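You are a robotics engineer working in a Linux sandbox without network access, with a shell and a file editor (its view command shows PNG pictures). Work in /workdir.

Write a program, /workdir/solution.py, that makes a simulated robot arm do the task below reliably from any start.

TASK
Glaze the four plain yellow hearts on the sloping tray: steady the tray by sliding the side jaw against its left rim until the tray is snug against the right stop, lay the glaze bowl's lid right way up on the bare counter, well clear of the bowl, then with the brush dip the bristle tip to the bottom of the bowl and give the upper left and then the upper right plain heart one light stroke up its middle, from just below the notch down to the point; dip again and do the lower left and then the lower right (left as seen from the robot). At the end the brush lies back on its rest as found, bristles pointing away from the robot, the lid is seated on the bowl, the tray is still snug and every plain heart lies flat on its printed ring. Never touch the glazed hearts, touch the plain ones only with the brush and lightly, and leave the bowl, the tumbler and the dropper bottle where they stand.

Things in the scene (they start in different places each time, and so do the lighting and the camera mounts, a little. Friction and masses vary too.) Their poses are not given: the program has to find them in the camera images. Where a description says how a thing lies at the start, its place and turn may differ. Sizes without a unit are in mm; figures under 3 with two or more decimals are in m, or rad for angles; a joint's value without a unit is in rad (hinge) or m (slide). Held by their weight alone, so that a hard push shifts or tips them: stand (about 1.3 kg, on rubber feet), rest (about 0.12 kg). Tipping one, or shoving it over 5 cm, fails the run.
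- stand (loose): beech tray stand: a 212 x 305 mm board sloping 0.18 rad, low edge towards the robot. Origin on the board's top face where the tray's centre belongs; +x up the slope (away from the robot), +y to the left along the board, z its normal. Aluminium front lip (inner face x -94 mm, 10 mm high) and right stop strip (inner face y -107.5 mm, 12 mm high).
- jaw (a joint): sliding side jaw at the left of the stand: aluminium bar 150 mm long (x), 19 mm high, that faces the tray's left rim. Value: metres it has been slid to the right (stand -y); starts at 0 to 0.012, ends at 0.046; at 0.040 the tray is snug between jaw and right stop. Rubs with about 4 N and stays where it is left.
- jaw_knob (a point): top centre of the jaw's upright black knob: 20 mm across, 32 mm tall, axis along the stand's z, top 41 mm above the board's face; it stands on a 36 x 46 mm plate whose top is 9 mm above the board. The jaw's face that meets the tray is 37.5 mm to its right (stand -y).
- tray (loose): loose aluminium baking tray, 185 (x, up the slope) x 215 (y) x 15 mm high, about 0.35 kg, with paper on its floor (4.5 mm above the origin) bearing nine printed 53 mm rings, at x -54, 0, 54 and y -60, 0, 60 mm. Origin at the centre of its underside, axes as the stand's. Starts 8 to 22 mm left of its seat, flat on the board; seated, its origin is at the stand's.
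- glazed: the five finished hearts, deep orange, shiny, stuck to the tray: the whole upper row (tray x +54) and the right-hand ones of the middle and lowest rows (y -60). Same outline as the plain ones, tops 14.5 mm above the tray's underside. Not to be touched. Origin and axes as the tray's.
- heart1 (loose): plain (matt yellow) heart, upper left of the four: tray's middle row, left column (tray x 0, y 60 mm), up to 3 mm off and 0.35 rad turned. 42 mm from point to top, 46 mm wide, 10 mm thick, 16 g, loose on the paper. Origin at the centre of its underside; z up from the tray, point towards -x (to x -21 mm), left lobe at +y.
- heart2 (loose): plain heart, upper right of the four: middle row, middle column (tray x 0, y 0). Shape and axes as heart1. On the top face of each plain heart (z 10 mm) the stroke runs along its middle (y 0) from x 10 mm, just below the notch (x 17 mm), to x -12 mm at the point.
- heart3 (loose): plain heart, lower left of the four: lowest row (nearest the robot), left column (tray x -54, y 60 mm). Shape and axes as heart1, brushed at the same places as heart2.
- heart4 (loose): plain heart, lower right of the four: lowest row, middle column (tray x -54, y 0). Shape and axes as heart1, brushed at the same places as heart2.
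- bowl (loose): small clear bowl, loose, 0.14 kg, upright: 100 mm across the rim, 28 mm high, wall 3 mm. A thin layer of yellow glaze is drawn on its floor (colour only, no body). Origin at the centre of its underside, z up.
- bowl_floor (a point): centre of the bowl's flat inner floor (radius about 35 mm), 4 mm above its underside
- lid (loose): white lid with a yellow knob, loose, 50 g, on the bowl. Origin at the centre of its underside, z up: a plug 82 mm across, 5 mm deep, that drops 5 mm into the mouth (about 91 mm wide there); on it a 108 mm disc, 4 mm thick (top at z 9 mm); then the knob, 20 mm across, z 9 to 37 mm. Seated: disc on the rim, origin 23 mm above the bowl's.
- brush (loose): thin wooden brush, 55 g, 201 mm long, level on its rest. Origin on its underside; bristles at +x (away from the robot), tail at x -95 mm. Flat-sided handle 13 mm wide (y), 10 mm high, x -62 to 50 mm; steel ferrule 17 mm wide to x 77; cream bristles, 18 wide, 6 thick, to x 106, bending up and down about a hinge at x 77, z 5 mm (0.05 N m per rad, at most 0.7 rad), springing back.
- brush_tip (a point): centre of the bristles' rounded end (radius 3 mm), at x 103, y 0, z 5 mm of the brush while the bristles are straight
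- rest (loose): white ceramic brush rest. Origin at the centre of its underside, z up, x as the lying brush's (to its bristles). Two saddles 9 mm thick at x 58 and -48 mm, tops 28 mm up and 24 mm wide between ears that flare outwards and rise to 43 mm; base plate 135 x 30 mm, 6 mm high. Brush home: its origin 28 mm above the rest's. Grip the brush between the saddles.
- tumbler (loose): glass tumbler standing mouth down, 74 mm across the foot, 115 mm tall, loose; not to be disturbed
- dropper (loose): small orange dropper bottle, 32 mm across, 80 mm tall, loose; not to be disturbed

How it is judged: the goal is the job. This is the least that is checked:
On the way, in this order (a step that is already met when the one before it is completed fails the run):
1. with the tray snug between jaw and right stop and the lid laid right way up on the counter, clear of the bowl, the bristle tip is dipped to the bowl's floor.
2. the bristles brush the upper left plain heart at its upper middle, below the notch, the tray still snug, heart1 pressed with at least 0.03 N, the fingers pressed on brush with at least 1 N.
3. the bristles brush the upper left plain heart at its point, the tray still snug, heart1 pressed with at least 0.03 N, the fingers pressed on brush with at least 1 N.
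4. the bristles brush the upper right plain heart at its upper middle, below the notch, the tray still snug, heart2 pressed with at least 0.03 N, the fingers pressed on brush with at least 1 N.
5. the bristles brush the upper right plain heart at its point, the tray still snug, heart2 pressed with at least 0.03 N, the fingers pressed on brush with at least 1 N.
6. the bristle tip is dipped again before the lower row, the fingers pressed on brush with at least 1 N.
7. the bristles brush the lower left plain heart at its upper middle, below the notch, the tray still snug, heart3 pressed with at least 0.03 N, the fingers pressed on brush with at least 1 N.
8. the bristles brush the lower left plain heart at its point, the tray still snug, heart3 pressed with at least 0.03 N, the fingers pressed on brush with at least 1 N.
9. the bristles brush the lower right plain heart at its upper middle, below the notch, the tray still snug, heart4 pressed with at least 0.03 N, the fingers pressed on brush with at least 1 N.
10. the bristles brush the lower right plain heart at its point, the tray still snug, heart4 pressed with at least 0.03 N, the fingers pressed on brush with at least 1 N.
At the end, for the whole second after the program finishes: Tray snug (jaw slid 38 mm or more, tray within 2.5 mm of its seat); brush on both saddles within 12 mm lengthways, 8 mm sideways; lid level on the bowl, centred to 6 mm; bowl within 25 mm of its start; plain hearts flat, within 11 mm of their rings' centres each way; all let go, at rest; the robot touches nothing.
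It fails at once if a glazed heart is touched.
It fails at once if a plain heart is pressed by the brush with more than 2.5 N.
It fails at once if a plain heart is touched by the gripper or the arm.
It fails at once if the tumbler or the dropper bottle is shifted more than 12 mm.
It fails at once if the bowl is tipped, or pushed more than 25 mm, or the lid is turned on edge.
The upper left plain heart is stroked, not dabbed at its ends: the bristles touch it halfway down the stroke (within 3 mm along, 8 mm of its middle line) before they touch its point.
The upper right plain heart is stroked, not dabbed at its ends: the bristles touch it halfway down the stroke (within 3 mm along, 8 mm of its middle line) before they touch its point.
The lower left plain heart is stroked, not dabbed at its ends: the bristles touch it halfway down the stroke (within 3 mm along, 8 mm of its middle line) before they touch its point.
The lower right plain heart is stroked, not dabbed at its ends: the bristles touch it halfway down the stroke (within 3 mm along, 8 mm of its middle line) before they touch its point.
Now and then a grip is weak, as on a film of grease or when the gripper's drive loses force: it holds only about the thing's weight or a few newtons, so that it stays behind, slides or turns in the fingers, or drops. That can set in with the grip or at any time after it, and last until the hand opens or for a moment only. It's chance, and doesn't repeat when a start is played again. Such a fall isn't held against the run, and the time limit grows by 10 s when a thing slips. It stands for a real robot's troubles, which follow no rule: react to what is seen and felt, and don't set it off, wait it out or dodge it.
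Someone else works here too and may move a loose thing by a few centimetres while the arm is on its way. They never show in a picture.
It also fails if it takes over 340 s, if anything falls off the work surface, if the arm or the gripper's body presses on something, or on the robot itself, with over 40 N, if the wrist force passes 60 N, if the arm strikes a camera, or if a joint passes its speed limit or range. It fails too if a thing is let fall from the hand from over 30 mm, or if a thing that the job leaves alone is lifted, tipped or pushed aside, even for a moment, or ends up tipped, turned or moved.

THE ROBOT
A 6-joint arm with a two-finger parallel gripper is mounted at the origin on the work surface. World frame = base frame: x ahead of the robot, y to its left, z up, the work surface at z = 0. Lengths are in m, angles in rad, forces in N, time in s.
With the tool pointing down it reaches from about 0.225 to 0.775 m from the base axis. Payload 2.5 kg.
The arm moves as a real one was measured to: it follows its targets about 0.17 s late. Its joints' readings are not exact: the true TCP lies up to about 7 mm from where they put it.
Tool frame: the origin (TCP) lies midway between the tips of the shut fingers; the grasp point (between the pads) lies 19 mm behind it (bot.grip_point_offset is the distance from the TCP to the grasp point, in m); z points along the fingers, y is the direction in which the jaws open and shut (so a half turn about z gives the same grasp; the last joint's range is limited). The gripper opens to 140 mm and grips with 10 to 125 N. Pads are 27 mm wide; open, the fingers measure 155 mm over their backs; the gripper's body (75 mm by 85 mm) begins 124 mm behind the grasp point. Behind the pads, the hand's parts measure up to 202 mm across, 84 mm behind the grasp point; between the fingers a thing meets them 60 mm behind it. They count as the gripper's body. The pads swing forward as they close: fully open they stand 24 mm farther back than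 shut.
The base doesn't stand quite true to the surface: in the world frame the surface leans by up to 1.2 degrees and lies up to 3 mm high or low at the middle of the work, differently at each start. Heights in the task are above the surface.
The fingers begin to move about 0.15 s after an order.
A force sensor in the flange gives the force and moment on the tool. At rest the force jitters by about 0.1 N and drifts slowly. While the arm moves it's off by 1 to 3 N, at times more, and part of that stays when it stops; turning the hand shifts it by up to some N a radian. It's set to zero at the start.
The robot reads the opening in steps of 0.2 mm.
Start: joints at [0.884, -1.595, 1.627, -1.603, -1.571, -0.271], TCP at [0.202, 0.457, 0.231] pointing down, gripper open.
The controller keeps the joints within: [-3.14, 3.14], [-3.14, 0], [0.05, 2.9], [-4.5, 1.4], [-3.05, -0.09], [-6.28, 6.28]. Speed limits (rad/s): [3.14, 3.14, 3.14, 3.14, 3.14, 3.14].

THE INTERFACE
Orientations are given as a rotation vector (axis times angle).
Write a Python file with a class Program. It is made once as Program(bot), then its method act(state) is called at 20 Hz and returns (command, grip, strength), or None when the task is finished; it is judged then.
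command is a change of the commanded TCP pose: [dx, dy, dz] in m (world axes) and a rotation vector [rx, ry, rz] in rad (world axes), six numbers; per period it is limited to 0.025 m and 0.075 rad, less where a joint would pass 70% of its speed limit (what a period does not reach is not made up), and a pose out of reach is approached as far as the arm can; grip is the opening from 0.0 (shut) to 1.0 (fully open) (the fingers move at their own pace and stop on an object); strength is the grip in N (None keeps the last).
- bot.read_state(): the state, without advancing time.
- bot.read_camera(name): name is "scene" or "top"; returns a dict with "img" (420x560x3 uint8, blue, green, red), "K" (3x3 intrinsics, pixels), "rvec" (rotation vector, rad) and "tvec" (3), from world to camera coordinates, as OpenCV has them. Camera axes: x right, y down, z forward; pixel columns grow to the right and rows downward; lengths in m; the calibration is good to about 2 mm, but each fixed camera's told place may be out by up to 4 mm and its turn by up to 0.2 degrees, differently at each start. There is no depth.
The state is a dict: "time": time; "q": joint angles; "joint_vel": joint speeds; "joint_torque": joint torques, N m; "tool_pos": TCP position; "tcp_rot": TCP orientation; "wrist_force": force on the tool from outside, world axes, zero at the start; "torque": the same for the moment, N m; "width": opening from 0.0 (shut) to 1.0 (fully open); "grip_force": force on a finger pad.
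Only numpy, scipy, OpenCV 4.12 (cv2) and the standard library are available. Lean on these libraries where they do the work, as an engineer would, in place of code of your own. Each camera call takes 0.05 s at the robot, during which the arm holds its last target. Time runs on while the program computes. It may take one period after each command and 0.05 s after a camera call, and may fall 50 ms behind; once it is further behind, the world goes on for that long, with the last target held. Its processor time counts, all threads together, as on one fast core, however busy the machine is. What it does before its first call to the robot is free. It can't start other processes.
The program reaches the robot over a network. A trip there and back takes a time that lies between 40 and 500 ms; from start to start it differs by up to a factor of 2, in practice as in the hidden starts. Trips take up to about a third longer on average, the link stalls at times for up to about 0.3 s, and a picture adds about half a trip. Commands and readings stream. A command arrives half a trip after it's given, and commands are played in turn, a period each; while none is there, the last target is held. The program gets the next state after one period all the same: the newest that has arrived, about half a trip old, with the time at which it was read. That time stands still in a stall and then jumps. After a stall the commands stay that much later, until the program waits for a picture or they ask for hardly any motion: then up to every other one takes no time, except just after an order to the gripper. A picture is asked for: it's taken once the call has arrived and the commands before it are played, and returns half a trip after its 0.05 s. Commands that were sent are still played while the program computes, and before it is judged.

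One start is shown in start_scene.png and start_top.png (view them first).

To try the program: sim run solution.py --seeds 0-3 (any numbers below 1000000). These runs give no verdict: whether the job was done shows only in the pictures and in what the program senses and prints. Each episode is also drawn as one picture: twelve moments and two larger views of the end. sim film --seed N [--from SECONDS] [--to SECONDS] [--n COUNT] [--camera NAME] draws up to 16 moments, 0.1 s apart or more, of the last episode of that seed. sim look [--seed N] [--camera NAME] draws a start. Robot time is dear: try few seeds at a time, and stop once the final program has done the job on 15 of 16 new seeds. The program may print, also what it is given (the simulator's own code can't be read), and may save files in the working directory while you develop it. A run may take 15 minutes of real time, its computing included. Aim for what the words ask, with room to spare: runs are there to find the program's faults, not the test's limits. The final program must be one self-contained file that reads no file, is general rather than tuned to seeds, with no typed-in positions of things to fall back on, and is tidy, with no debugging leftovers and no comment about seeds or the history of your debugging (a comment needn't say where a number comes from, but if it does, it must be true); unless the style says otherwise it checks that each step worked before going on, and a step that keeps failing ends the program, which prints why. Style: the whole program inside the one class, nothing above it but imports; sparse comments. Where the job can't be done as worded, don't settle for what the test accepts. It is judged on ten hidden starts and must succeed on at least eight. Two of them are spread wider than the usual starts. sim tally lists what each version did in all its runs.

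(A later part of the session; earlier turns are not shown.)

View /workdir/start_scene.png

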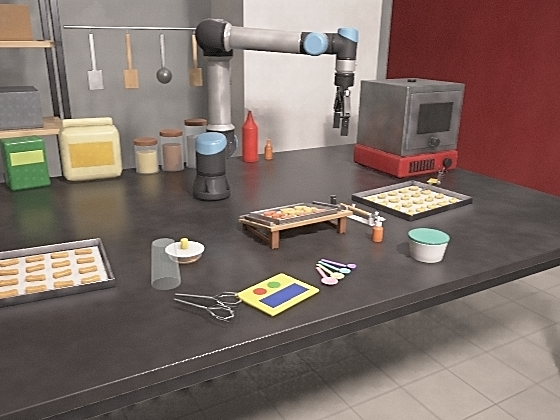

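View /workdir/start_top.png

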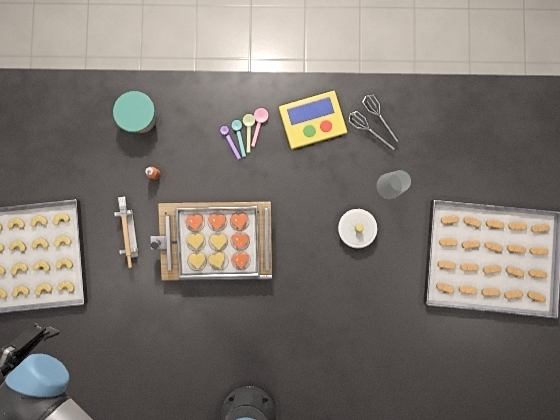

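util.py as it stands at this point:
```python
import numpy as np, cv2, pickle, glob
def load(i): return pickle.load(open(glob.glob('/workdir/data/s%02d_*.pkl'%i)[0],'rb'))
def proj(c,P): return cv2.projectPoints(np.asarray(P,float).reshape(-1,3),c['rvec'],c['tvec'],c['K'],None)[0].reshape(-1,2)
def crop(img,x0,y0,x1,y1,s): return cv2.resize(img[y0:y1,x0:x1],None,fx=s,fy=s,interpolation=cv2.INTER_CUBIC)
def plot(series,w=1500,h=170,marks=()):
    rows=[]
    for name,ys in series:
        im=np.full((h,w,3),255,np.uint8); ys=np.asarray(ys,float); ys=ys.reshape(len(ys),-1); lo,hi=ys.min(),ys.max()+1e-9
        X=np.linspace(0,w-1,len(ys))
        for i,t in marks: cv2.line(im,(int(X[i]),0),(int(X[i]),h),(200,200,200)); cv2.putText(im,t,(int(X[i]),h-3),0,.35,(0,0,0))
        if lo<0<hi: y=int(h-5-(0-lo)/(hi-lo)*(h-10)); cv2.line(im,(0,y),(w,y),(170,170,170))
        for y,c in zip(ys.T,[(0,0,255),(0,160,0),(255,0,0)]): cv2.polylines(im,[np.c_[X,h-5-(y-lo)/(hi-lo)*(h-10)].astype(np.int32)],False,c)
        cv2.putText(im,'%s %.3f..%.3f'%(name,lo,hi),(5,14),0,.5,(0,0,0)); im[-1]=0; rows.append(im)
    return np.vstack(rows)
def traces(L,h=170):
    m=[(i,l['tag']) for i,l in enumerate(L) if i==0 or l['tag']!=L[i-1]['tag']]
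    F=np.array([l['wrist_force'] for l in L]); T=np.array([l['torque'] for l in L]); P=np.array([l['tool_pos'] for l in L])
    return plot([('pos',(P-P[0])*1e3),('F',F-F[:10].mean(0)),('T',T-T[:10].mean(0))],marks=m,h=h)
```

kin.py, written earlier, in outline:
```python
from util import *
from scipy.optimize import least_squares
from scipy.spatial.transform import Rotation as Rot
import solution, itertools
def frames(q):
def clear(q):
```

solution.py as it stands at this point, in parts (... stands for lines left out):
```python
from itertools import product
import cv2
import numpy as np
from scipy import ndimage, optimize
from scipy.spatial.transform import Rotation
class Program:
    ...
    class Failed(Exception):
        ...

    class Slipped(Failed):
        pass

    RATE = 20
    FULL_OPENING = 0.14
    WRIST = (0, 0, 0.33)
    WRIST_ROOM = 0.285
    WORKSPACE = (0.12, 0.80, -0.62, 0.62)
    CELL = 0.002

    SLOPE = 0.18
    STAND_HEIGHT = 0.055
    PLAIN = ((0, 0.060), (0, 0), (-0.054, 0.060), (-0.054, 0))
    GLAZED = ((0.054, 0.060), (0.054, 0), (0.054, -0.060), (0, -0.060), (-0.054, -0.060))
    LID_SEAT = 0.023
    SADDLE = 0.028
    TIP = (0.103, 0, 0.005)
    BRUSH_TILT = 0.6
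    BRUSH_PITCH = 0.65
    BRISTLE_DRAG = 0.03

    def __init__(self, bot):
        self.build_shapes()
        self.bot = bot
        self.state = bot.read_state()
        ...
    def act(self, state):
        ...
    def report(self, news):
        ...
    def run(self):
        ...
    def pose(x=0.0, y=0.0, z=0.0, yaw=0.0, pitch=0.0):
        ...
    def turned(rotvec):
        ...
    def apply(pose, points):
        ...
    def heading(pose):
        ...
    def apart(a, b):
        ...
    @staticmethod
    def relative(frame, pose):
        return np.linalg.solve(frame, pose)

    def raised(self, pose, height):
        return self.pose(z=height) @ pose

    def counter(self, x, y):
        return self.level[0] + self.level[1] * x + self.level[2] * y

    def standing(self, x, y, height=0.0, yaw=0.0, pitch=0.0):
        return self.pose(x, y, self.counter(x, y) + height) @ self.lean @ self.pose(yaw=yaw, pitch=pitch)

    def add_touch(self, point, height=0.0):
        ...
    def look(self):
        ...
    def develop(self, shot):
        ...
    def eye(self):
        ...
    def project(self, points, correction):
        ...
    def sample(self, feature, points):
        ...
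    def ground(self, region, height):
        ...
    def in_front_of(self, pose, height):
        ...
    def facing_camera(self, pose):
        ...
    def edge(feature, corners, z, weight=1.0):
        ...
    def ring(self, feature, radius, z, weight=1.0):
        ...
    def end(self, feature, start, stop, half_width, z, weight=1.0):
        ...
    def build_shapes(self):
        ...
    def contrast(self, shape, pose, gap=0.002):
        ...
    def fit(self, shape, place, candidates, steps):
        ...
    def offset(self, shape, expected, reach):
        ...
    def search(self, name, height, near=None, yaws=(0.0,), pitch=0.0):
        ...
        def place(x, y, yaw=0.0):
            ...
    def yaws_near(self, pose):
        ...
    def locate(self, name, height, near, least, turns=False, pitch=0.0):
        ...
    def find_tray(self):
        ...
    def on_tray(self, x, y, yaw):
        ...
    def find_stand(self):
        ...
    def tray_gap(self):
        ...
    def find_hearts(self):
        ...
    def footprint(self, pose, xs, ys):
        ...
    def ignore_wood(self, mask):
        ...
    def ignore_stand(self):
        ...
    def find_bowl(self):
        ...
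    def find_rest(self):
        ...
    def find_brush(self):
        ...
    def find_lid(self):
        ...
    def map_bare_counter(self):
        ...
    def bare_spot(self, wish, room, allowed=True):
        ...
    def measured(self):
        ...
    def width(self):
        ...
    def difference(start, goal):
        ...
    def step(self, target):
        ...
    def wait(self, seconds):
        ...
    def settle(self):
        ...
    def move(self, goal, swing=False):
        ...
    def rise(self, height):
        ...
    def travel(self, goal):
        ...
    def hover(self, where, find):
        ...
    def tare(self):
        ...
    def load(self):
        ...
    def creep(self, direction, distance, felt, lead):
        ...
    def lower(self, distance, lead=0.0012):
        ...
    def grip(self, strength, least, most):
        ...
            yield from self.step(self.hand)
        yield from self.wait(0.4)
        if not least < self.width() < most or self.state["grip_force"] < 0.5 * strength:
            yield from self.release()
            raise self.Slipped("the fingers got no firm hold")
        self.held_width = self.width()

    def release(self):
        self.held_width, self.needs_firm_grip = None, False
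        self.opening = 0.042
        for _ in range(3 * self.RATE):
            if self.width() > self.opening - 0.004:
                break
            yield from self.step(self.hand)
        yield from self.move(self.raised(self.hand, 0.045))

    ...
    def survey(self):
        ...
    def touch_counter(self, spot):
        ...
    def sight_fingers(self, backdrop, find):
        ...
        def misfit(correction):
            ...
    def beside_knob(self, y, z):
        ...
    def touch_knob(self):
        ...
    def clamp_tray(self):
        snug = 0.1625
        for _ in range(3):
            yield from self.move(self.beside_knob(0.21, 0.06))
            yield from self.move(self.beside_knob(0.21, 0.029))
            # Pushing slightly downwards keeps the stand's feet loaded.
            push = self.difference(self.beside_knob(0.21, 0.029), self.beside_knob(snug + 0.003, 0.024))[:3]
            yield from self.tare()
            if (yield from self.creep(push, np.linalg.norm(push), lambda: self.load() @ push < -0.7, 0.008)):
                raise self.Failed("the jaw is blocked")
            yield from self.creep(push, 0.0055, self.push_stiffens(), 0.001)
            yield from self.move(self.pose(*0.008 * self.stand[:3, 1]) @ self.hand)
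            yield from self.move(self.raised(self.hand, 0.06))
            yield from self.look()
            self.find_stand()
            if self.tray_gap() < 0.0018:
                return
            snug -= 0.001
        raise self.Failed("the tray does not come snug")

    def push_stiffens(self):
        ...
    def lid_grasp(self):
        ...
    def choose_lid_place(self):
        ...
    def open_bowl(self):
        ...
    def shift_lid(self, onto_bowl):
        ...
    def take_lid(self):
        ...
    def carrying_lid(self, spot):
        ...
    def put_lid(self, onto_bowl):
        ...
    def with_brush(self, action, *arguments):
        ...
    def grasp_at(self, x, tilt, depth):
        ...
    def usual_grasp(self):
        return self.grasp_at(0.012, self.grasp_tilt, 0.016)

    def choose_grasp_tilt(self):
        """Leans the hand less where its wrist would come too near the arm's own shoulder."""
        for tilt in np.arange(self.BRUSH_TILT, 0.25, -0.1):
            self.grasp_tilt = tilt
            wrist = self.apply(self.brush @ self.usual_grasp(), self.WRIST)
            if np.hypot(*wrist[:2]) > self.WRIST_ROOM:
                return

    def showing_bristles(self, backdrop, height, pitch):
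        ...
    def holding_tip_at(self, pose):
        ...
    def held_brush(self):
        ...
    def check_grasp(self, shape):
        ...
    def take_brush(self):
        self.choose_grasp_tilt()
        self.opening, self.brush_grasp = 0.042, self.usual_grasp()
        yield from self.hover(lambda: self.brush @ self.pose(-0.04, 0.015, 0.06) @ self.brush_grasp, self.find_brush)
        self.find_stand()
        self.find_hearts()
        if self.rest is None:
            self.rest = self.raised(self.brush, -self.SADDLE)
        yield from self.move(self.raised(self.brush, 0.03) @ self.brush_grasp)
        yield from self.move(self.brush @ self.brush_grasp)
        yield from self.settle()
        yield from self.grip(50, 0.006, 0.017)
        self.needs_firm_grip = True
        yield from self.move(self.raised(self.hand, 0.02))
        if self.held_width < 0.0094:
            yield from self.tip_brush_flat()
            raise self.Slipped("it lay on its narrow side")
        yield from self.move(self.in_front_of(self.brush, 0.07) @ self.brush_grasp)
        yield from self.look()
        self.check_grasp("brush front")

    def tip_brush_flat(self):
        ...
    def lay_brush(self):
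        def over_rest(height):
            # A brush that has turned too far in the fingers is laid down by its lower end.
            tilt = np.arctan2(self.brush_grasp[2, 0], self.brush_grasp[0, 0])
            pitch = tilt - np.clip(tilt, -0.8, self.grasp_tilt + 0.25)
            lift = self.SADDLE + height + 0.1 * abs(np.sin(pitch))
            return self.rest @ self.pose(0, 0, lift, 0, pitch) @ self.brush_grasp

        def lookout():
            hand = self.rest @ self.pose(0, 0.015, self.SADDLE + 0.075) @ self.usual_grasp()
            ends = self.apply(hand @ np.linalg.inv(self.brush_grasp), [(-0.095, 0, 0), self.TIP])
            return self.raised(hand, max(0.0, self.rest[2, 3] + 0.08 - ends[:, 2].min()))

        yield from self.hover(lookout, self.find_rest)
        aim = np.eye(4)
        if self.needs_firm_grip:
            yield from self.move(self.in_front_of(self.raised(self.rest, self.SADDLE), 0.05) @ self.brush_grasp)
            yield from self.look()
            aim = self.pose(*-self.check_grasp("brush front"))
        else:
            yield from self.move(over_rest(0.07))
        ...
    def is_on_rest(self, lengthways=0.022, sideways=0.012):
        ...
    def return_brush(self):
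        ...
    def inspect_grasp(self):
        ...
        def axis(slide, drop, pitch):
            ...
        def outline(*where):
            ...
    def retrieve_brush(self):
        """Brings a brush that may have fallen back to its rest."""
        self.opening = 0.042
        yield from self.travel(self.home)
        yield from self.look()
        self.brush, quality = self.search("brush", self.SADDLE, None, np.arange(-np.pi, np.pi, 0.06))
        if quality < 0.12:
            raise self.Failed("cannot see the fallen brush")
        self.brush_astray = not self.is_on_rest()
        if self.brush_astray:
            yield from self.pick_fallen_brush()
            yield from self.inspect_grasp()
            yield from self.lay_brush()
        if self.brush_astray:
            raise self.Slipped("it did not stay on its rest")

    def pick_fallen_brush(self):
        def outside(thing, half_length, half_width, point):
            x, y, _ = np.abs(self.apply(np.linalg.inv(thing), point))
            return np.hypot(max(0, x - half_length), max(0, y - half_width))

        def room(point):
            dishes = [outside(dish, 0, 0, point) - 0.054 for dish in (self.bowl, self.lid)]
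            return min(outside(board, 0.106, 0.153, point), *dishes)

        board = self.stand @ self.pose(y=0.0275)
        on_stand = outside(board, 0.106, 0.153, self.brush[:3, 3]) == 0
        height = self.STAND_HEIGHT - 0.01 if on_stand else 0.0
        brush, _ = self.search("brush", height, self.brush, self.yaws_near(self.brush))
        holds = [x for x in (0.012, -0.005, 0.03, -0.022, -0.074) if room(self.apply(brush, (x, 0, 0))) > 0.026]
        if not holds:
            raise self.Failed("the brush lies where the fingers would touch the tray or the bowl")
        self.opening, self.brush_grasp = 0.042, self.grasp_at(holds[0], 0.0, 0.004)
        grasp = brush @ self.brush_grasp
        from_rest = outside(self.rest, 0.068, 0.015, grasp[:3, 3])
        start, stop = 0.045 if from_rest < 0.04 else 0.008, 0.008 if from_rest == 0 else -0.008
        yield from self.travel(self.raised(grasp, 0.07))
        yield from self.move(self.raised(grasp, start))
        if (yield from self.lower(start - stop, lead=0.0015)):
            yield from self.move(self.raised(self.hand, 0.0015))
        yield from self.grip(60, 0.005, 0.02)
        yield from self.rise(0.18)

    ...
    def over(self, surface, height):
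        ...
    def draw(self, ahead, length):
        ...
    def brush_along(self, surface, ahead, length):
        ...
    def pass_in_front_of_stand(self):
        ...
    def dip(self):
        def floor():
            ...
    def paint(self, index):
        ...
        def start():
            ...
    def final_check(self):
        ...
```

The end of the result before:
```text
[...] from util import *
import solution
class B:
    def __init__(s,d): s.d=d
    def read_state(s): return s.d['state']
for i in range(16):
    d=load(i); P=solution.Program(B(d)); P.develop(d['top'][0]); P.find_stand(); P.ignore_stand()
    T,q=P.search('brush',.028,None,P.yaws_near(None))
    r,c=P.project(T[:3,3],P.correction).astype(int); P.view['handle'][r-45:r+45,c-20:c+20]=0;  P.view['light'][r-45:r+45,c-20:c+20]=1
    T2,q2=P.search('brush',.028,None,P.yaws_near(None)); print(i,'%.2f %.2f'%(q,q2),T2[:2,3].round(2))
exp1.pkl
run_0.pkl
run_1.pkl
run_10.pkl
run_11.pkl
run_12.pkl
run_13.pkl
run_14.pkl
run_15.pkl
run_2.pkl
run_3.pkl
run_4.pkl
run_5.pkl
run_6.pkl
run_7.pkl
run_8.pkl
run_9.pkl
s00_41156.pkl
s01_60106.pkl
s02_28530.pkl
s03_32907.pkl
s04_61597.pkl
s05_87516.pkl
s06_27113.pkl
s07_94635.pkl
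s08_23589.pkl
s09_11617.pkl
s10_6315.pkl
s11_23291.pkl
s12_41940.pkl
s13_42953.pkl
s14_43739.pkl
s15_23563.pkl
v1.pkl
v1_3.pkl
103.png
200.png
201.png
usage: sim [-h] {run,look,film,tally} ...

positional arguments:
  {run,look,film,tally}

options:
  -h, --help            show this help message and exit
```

```bash
cd /workdir && sim film --seed 103 --from 103 --to 105.5 --n 4 --camera top; sim film --seed 103 --from 103 --to 105.5 --n 4 --camera scene; python3 -c "
import cv2
for f in ('looks/200.png','looks/103.png','pics/look_68.png','pics/part_7_103.png'): print(cv2.imread(f).shape)
from util import *
d=load(0); print(d['top'][0]['K'],d['top'][0]['rvec'],d['top'][0]['tvec']); d=load(1); print(d['top'][0]['rvec'],d['top'][0]['tvec'])"
```

```text
picture: /workdir/pics/part_8_103.png
picture: /workdir/pics/part_9_103.png
(420, 560, 3)
(420, 560, 3)
(420, 560, 3)
(900, 1200, 3)
[[434.92896822   0.         273.46542786]
 [  0.         434.92896822 207.75514131]
 [  0.           0.           1.        ]] [ 2.17828303 -2.19186199  0.05986217] [-0.05788781  0.57383525  1.18974995]
[ 2.17081433 -2.21513151  0.06377716] [-0.03733716  0.57302836  1.21358716]
```

View /workdir/pics/part_8_103.png

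View /workdir/pics/part_9_103.png

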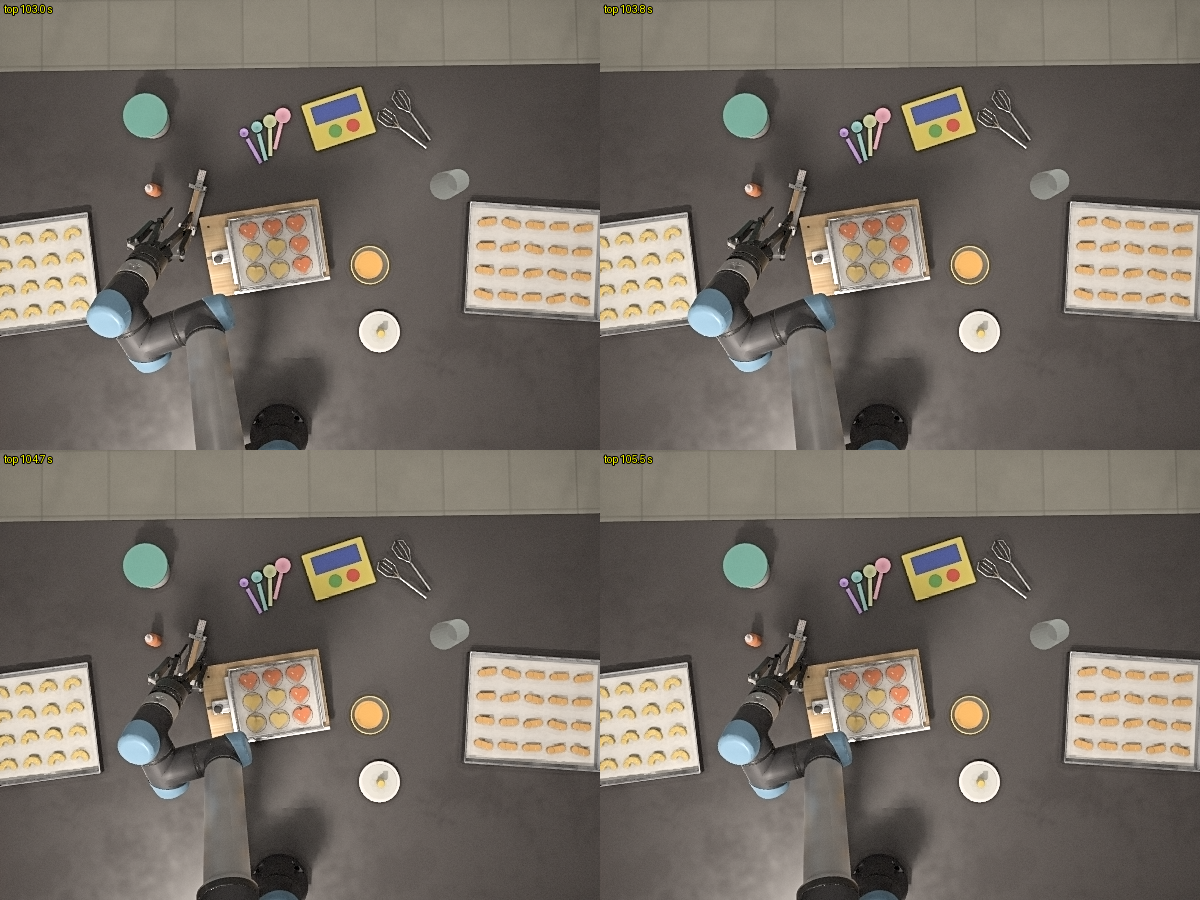

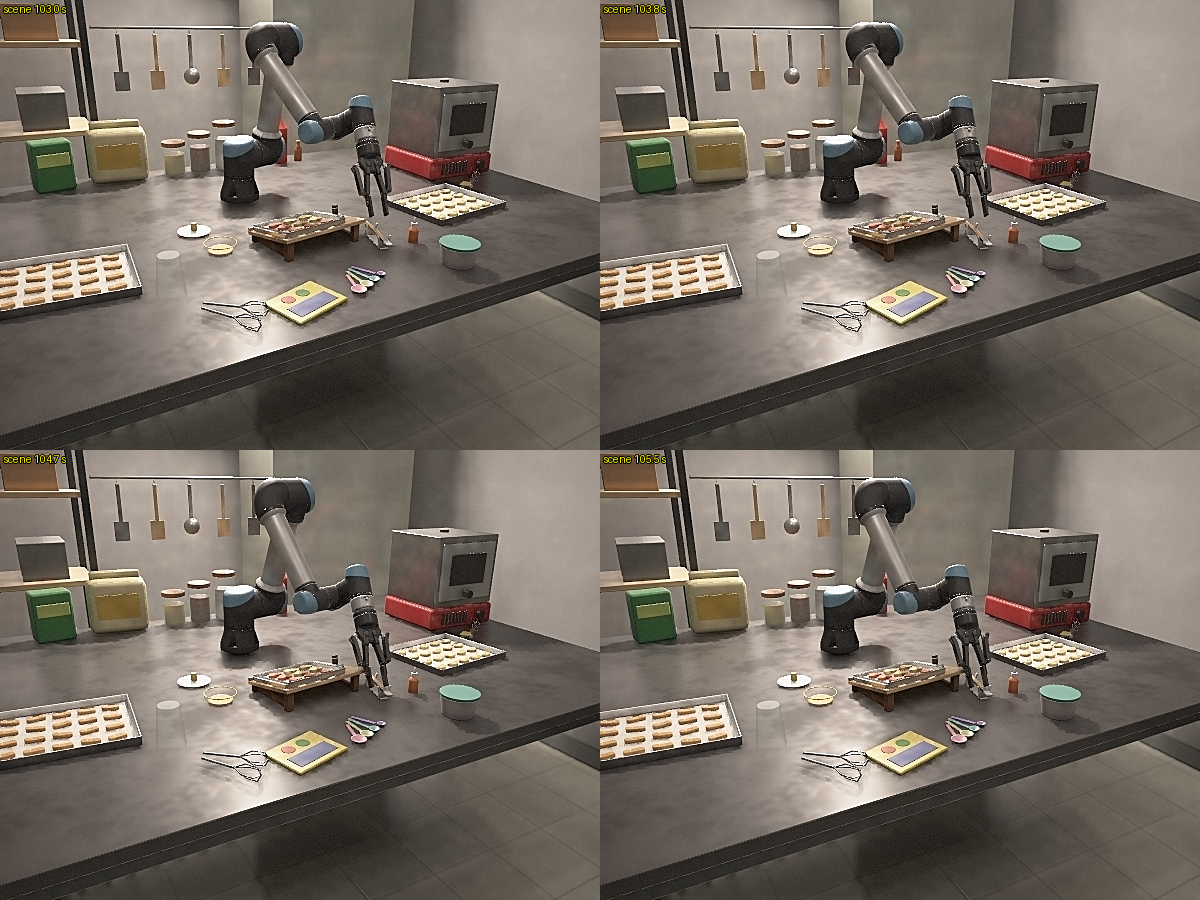

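```bash
cd /workdir && time (for s in $(seq 263 400); do p=$(sim look --seed $s --camera top | sed 's/picture: //'); cp $p looks/$s.png; done)
cat > lay.py <<'E'
from util import *
import solution,os,sys
from scipy import ndimage
from multiprocessing import Pool
class B:
    def __init__(s,d): s.d=d
    def read_state(s): return s.d['state']
ds=[load(i) for i in range(16)]
cam=dict(K=np.mean([d['top'][0]['K'] for d in ds],0),rvec=np.mean([d['top'][0]['rvec'] for d in ds],0),tvec=np.mean([d['top'][0]['tvec'] for d in ds],0))
def one(f):
    P=solution.Program(B(ds[0])); P.develop(dict(cam,img=cv2.imread(f))); s=int(os.path.basename(f)[:-4])
    Q=[]; fit=P.fit
    def F(*a): r=fit(*a); Q.append(round(r[1],2)); return r
    P.fit=F
    try:
        P.find_stand(); P.ignore_stand(); P.find_brush(); P.find_lid(); P.map_bare_counter(); q=list(Q); P.find_hearts()
        spot=P.bare_spot(P.apply(P.brush,(-.07,-.07,0)),.06); P.choose_lid_place()
    except P.Failed as e: return s,str(e),Q
    g=P.ground((.25,.8,.1,.5),.045); o=P.sample('orange',g); loc=P.apply(np.linalg.inv(P.stand),g); o[(np.abs(loc[...,0])<.115)&(loc[...,1]<.188)]=0
    o=ndimage.gaussian_filter(o,3); i=np.unravel_index(o.argmax(),o.shape)
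    return s,dict(stand=P.stand,brush=P.brush,lid=P.lid,drop=g[i],dq=o[i],spot=spot,place=P.lid_place,q=q,hq=min(Q[-4:]))
if __name__=='__main__':
    R=Pool(4).map(one,sorted(glob.glob('looks/*.png'))); pickle.dump(R,open('data/lay.pkl','wb'))
    for r in R:
        if len(r)==3: print(r)
E
OMP_NUM_THREADS=1 python3 lay.py
```

```text

real	8m55.998s
user	0m6.564s
sys	0m2.205s
```

```bash
cd /workdir && cat > lay2.py <<'E'
from util import *
import solution
P=solution.Program.__new__(solution.Program); R=dict(pickle.load(open('data/lay.pkl','rb')))
def out(stand,p):
    l=P.apply(np.linalg.inv(P.pose(*stand[:2,3],0,P.heading(stand))),p); return np.hypot(np.maximum(0,np.abs(l[...,0])-.104),np.maximum(0,np.abs(l[...,1]-.0275)-.1525))
rows={}
for s,r in R.items():
    st,b=r['stand'],r['brush']; inv=np.linalg.inv(P.pose(*st[:2,3],0,P.heading(st)))
    rows[s]=dict(bs=out(st,P.apply(b,(-.025,0,0))),bx=b[0,3],by=b[1,3],byaw=P.heading(b),sx=st[0,3],sy=st[1,3],syaw=P.heading(st),ls=out(st,r['lid'][:3,3]),lx=r['lid'][0,3],ly=r['lid'][1,3],
      dk=np.linalg.norm(P.apply(inv,r['drop'])[:2]-(0,.21)),db=np.linalg.norm(r['drop'][:2]-P.apply(b,(-.025,0,0))[:2]),dq=r['dq'],q0=r['q'][0],q1=r['q'][1],q2=r['q'][2],q3=r['q'][3],hq=r['hq'],
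      spot=np.linalg.norm(r['spot']-P.apply(b,(-.07,-.07,0))[:2]),pl=np.linalg.norm(r['place']-r['lid'][:2,3]),wr=np.hypot(*P.apply(b@P.grasp_at(.012,.6,.016),P.WRIST)[:2]))
if __name__=='__main__':
  print(len(rows))
  for k in rows[103]:
    o=sorted(rows,key=lambda s:rows[s][k]); print(k,'lo',' '.join('%d:%.3f'%(s,rows[s][k]) for s in o[:8]),'| med %.3f | hi'%rows[o[len(o)//2]][k],' '.join('%d:%.3f'%(s,rows[s][k]) for s in o[-3:]))
E
python3 lay2.py
```

```text
202
bs lo 103:0.033 311:0.049 390:0.055 225:0.057 395:0.057 396:0.057 338:0.060 358:0.061 | med 0.140 | hi 235:0.305 313:0.308 244:0.315
bx lo 288:0.320 279:0.326 271:0.349 261:0.351 332:0.352 369:0.354 260:0.357 352:0.358 | med 0.447 | hi 211:0.576 346:0.582 103:0.606
by lo 229:0.187 400:0.196 217:0.202 223:0.205 220:0.211 329:0.214 247:0.215 370:0.216 | med 0.302 | hi 208:0.433 213:0.439 250:0.442
byaw lo 296:-0.376 340:-0.369 222:-0.352 319:-0.351 348:-0.341 231:-0.338 300:-0.334 356:-0.330 | med -0.006 | hi 256:0.349 390:0.366 260:0.370
sx lo 313:0.456 351:0.457 386:0.458 288:0.463 393:0.464 321:0.464 204:0.464 355:0.465 | med 0.561 | hi 251:0.677 226:0.678 360:0.690
sy lo 255:-0.119 239:-0.110 235:-0.101 300:-0.096 291:-0.095 335:-0.093 393:-0.087 349:-0.085 | med 0.003 | hi 243:0.139 273:0.146 208:0.162
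syaw lo 267:-0.213 312:-0.204 285:-0.197 372:-0.195 378:-0.192 283:-0.189 264:-0.186 277:-0.183 | med 0.020 | hi 354:0.213 374:0.217 219:0.226
ls lo 392:0.065 258:0.072 379:0.076 315:0.078 207:0.083 393:0.083 252:0.084 267:0.084 | med 0.156 | hi 298:0.346 375:0.355 279:0.379
lx lo 361:0.372 320:0.374 342:0.378 384:0.382 215:0.383 259:0.385 319:0.388 249:0.390 | med 0.533 | hi 380:0.643 376:0.648 251:0.654
ly lo 375:-0.442 337:-0.419 383:-0.414 219:-0.409 205:-0.401 350:-0.395 353:-0.391 336:-0.387 | med -0.287 | hi 322:-0.135 207:-0.127 252:-0.124
dk lo 251:0.021 372:0.025 388:0.030 343:0.034 245:0.036 224:0.037 361:0.046 336:0.050 | med 0.176 | hi 299:0.307 381:0.315 391:0.359
db lo 338:0.003 365:0.003 354:0.010 281:0.013 398:0.019 303:0.020 360:0.023 214:0.026 | med 0.284 | hi 274:0.450 394:0.458 271:0.478
dq lo 391:0.340 281:0.419 214:0.431 332:0.432 319:0.448 360:0.465 303:0.467 354:0.473 | med 0.934 | hi 237:1.125 201:1.128 381:1.162
q0 lo 200:0.250 234:0.260 341:0.270 274:0.290 296:0.290 298:0.290 335:0.290 378:0.290 | med 0.340 | hi 396:0.360 399:0.360 236:0.370
q1 lo 330:0.360 359:0.360 374:0.380 361:0.390 274:0.400 209:0.410 228:0.410 321:0.410 | med 0.600 | hi 353:0.750 200:0.770 201:0.770
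q2 lo 244:0.270 340:0.270 352:0.270 221:0.280 308:0.280 367:0.280 255:0.290 329:0.290 | med 0.350 | hi 381:0.380 389:0.380 400:0.380
q3 lo 375:0.520 228:0.540 352:0.550 248:0.570 388:0.570 400:0.570 217:0.580 219:0.580 | med 0.670 | hi 387:0.720 392:0.720 395:0.720
hq lo 250:0.190 200:0.210 234:0.220 293:0.220 384:0.220 274:0.230 341:0.230 260:0.240 | med 0.300 | hi 310:0.330 326:0.330 371:0.330
spot lo 258:0.000 290:0.000 236:0.000 257:0.000 314:0.000 320:0.001 376:0.001 218:0.001 | med 0.009 | hi 223:0.149 229:0.158 400:0.160
pl lo 342:0.180 371:0.180 283:0.180 280:0.180 376:0.180 291:0.180 252:0.180 254:0.180 | med 0.181 | hi 322:0.188 290:0.191 383:0.198
wr lo 229:0.252 400:0.257 223:0.276 232:0.277 288:0.292 260:0.294 256:0.300 272:0.301 | med 0.438 | hi 357:0.581 340:0.583 208:0.609
```

```bash
cd /workdir && python3 -c "
from util import *
S=[311,390,251,372,388,343,392,379,229,400,288,279,361,375,360,338]
ims=[]
for s in S:
    im=crop(cv2.imread('looks/%d.png'%s),90,110,470,390,1); cv2.putText(im,str(s),(4,16),0,.6,(0,255,255),2); ims.append(im)
cv2.imwrite('m.png',np.vstack([np.hstack(ims[i:i+4]) for i in range(0,16,4)]))"
```

View /workdir/m.png

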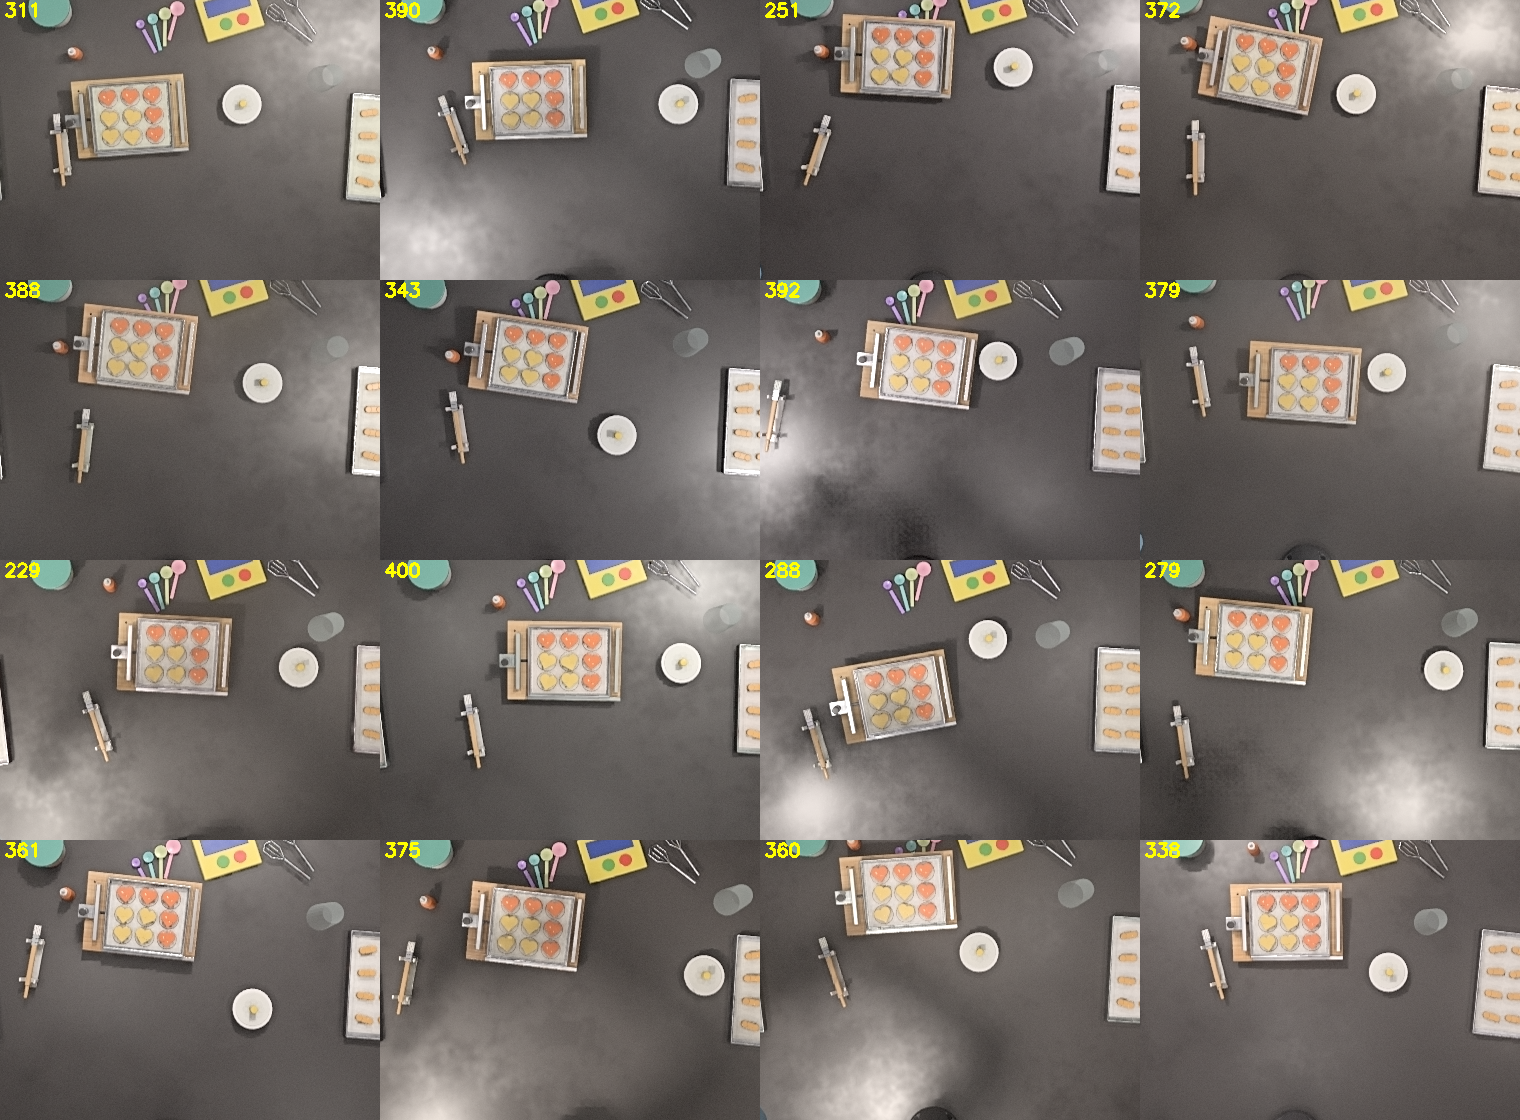

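```bash
cd /workdir && cp solution.py v33.py && python3 - <<'E'
s=open('solution.py').read()
def rep(a,b,n=1):
    global s
    assert s.count(a)==n,(a,s.count(a)); s=s.replace(a,b)
rep('''    WRIST_ROOM = 0.285
''','''    WRIST_ROOM = 0.285
    KNUCKLE = (0, -0.048, 0.078)
''')
rep('''    BRUSH_TILT = 0.6
''','''    BRUSH_OPENING = 0.03
    BRUSH_TILT = 0.6
''')
rep('''    def counter(self, x, y):''','''    def outside(self, thing, half_length, half_width, point):
        x, y, _ = np.abs(self.apply(np.linalg.inv(thing), point))
        return np.hypot(max(0, x - half_length), max(0, y - half_width))

    def outside_board(self, point):
        return self.outside(self.stand @ self.pose(y=0.0275), 0.106, 0.153, point)

    def counter(self, x, y):''')
rep('''    def release(self):
        self.held_width, self.needs_firm_grip = None, False
        self.opening = 0.042
''','''    def release(self):
        self.held_width, self.needs_firm_grip = None, False
        self.opening = max(self.BRUSH_OPENING, min(self.width() + 0.017, 0.05))
''')
rep('''        return self.grasp_at(0.012, self.grasp_tilt, 0.016)
''','''        return self.grasp_at(0.012, self.grasp_tilt, 0.004 + 0.02 * self.grasp_tilt)
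''')
rep('''        """Leans the hand less where its wrist would come too near the arm's own shoulder."""''',
'''        """Leans the hand less where its wrist would near the arm's shoulder, or its knuckle the stand."""''')
rep('''            wrist = self.apply(self.brush @ self.usual_grasp(), self.WRIST)
            if np.hypot(*wrist[:2]) > self.WRIST_ROOM:
''','''            wrist, knuckle = self.apply(self.brush @ self.usual_grasp(), (self.WRIST, self.KNUCKLE))
            if np.hypot(*wrist[:2]) > self.WRIST_ROOM and self.outside_board(knuckle) > 0.012:
''')
rep('''        self.choose_grasp_tilt()
        self.opening, self.brush_grasp = 0.042, self.usual_grasp()
        yield from self.hover(lambda: self.brush @ self.pose(-0.04, 0.015, 0.06) @ self.brush_grasp, self.find_brush)
''','''        def lookout():
            self.choose_grasp_tilt()
            return self.brush @ self.pose(-0.04, 0.015, 0.06) @ self.usual_grasp()

        self.opening = self.BRUSH_OPENING
        yield from self.hover(lookout, self.find_brush)
        self.brush_grasp = self.usual_grasp()
''')
rep('''        self.opening = 0.042
        yield from self.travel(self.home)''','''        yield from self.travel(self.home)''')
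rep('''        def outside(thing, half_length, half_width, point):
            x, y, _ = np.abs(self.apply(np.linalg.inv(thing), point))
            return np.hypot(max(0, x - half_length), max(0, y - half_width))

        def room(point):
            dishes = [outside(dish, 0, 0, point) - 0.054 for dish in (self.bowl, self.lid)]
            return min(outside(board, 0.106, 0.153, point), *dishes)

        board = self.stand @ self.pose(y=0.0275)
        on_stand = outside(board, 0.106, 0.153, self.brush[:3, 3]) == 0
        height = self.STAND_HEIGHT - 0.01 if on_stand else 0.0
''','''        def room(point):
            dishes = [self.outside(dish, 0, 0, point) - 0.054 for dish in (self.bowl, self.lid)]
            return min(self.outside_board(point), *dishes)

        height = self.STAND_HEIGHT - 0.01 if self.outside_board(self.brush[:3, 3]) == 0 else 0.0
''')
rep("from_rest = outside(","from_rest = self.outside(")
rep('''            yield from self.move(self.beside_knob(0.21, 0.029))''','''            yield from self.move(self.beside_knob(0.21, 0.033))''')
rep('''push = self.difference(self.beside_knob(0.21, 0.029), self.beside_knob(snug + 0.003, 0.024))[:3]''','''push = self.difference(self.hand, self.beside_knob(snug + 0.003, 0.027))[:3]''')
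open('solution.py','w').write(s)
E
cat > lay3.py <<'E'
from kin import *
from lay import *
def chk(f):
    P=solution.Program(B(ds[0])); P.develop(dict(cam,img=cv2.imread(f))); s=int(os.path.basename(f)[:-4])
    P.find_stand(); P.ignore_stand(); P.find_brush(); P.find_lid(); P.map_bare_counter(); P.choose_lid_place(); P.choose_grasp_tilt()
    g=P.brush_grasp=P.usual_grasp(); P.bowl=P.standing(*P.lid[:2,3]); H={}
    H['touch']=P.standing(*P.bare_spot(P.apply(P.brush,(-.07,-.07,0)),.06),.01,pitch=-.5)
    H['touch2']=P.standing(*P.lid_place,.01,pitch=-.5); H['lidput']=P.standing(*P.lid_place)@P.lid_grasp()
    H['lidback']=P.raised(P.carrying_lid(P.lid_place),.06)@P.pose(x=-.04)
    H['lidwait']=P.carrying_lid(P.bowl[:2,3]-.13*(P.lid_grasp())[:2,0]); H['lid']=P.lid@P.lid_grasp()
    H['sight2']=P.facing_camera(P.in_front_of(P.lid@P.pose(-.005,.022,0,P.heading(P.stand),-.55),.075))
    H['hover']=P.brush@P.pose(-.04,.015,.06)@g; H['grasp']=P.brush@g
    front=P.apply(P.stand,[(-.106,.18,0),(-.106,-.125,0)])[:,0].min()
    H['lane']=P.pose(max(.3,front-.13),0,.15,pitch=P.grasp_tilt-.15)@g
    fl=P.bowl@P.pose(.006,0,.004,P.heading(P.stand)); H['showdip']=P.showing_bristles(fl,.06,.45); H['dip']=P.over(fl,0)
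    H['h2']=P.over(P.tray@P.pose(0,0,.0145),0); H['h4']=P.over(P.tray@P.pose(-.075,0,.0145),0); H['knob']=P.stand@P.pose(0,.179,.057)
    try:
        sp=P.bare_spot(P.brush[:2,3]-(.13,.08),.08); H['inspect']=P.in_front_of(P.standing(*sp),.16)@P.turned((-.55,0,0))@P.pose(-.05)@g
    except P.Failed: print(s,'no inspect spot')
    r={}
    for k,h in H.items():
        q,c=ik(h,np.array([np.arctan2(h[1,3],h[0,3])-.3,-1.7,2.1,-2.2,-1.6,0])); r[k]=(clear(q),q[2],c)
    return s,P.grasp_tilt,r
if __name__=='__main__':
    R=Pool(4).map(chk,sorted(glob.glob('looks/*.png')))
    print([(s,round(t,1)) for s,t,_ in R if t<.59])
    for k in R[0][2]:
        o=sorted((r[k][0],s,r[k][1]) for s,_,r in R if k in r); print(k,' '.join('%d:%.0f(%.2f)'%(s,c*1e3,q) for c,s,q in o[:5]),'minq3 %.2f'%min(x[2] for x in o),'bad',[s for s,_,r in R if k in r and r[k][2]>1e-8])
E
OMP_NUM_THREADS=1 python3 lay3.py; python3 kin.py | grep crash
```

```text
[(103, np.float64(0.3)), (223, np.float64(0.5)), (229, np.float64(0.4)), (232, np.float64(0.5)), (311, np.float64(0.3)), (390, np.float64(0.4)), (395, np.float64(0.3)), (400, np.float64(0.4))]
touch 311:80(2.66) 272:80(2.66) 203:80(2.66) 232:80(2.66) 329:80(2.66) minq3 2.15 bad []
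touch2 372:87(2.64) 274:89(2.64) 314:89(2.64) 330:89(2.64) 331:90(2.64) minq3 2.19 bad []
lidput 277:91(2.63) 267:91(2.63) 264:92(2.62) 283:93(2.63) 224:94(2.62) minq3 2.13 bad []
lidback 275:119(2.40) 264:124(2.42) 377:126(2.39) 319:126(2.38) 290:127(2.41) minq3 2.02 bad []
lidwait 290:55(2.63) 322:68(2.63) 207:91(2.60) 343:96(2.60) 277:98(2.60) minq3 1.93 bad []
lid 290:107(2.59) 322:113(2.57) 207:127(2.54) 343:135(2.52) 325:140(2.51) minq3 1.75 bad []
sight2 290:89(2.63) 361:91(2.62) 319:98(2.60) 322:99(2.60) 343:103(2.59) minq3 2.02 bad []
hover 260:82(2.65) 256:83(2.65) 288:89(2.64) 272:96(2.62) 394:100(2.61) minq3 1.75 bad []
grasp 288:77(2.68) 260:78(2.68) 256:84(2.66) 272:86(2.66) 394:89(2.65) minq3 1.80 bad []
lane 200:175(2.33) 201:175(2.33) 202:175(2.33) 203:175(2.33) 204:175(2.33) minq3 2.09 bad []
showdip 290:186(2.36) 322:190(2.35) 207:196(2.32) 343:199(2.31) 361:200(2.31) minq3 1.63 bad []
dip 290:209(2.27) 322:213(2.26) 215:218(2.24) 207:219(2.24) 325:219(2.24) minq3 1.33 bad []
h2 386:201(2.30) 351:202(2.30) 204:204(2.29) 313:204(2.29) 288:205(2.29) minq3 1.76 bad []
h4 386:147(2.45) 351:149(2.45) 313:153(2.44) 288:157(2.44) 315:157(2.44) minq3 1.98 bad []
knob 359:235(2.16) 384:236(2.16) 313:238(2.15) 202:238(2.15) 386:240(2.14) minq3 1.39 bad []
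inspect 290:170(2.42) 365:177(2.39) 336:180(2.38) 284:180(2.38) 304:180(2.38) minq3 1.92 bad []
Traceback (most recent call last):
  File "/workdir/kin.py", line 27, in <module>
    H=P.pose(.424,.26,.07,.02)@P.turned((1,0,0))@P.usual_grasp(); q,_=ik(H,q0); print('crash',clear(q),q.round(2))
                                                 ~~~~~~~~~~~~~^^
  File "/workdir/solution.py", line 693, in usual_grasp
    return self.grasp_at(0.012, self.grasp_tilt, 0.004 + 0.02 * self.grasp_tilt)
                                ^^^^^^^^^^^^^^^
AttributeError: 'Program' object has no attribute 'grasp_tilt'. Did you mean: 'grasp_at'?
```

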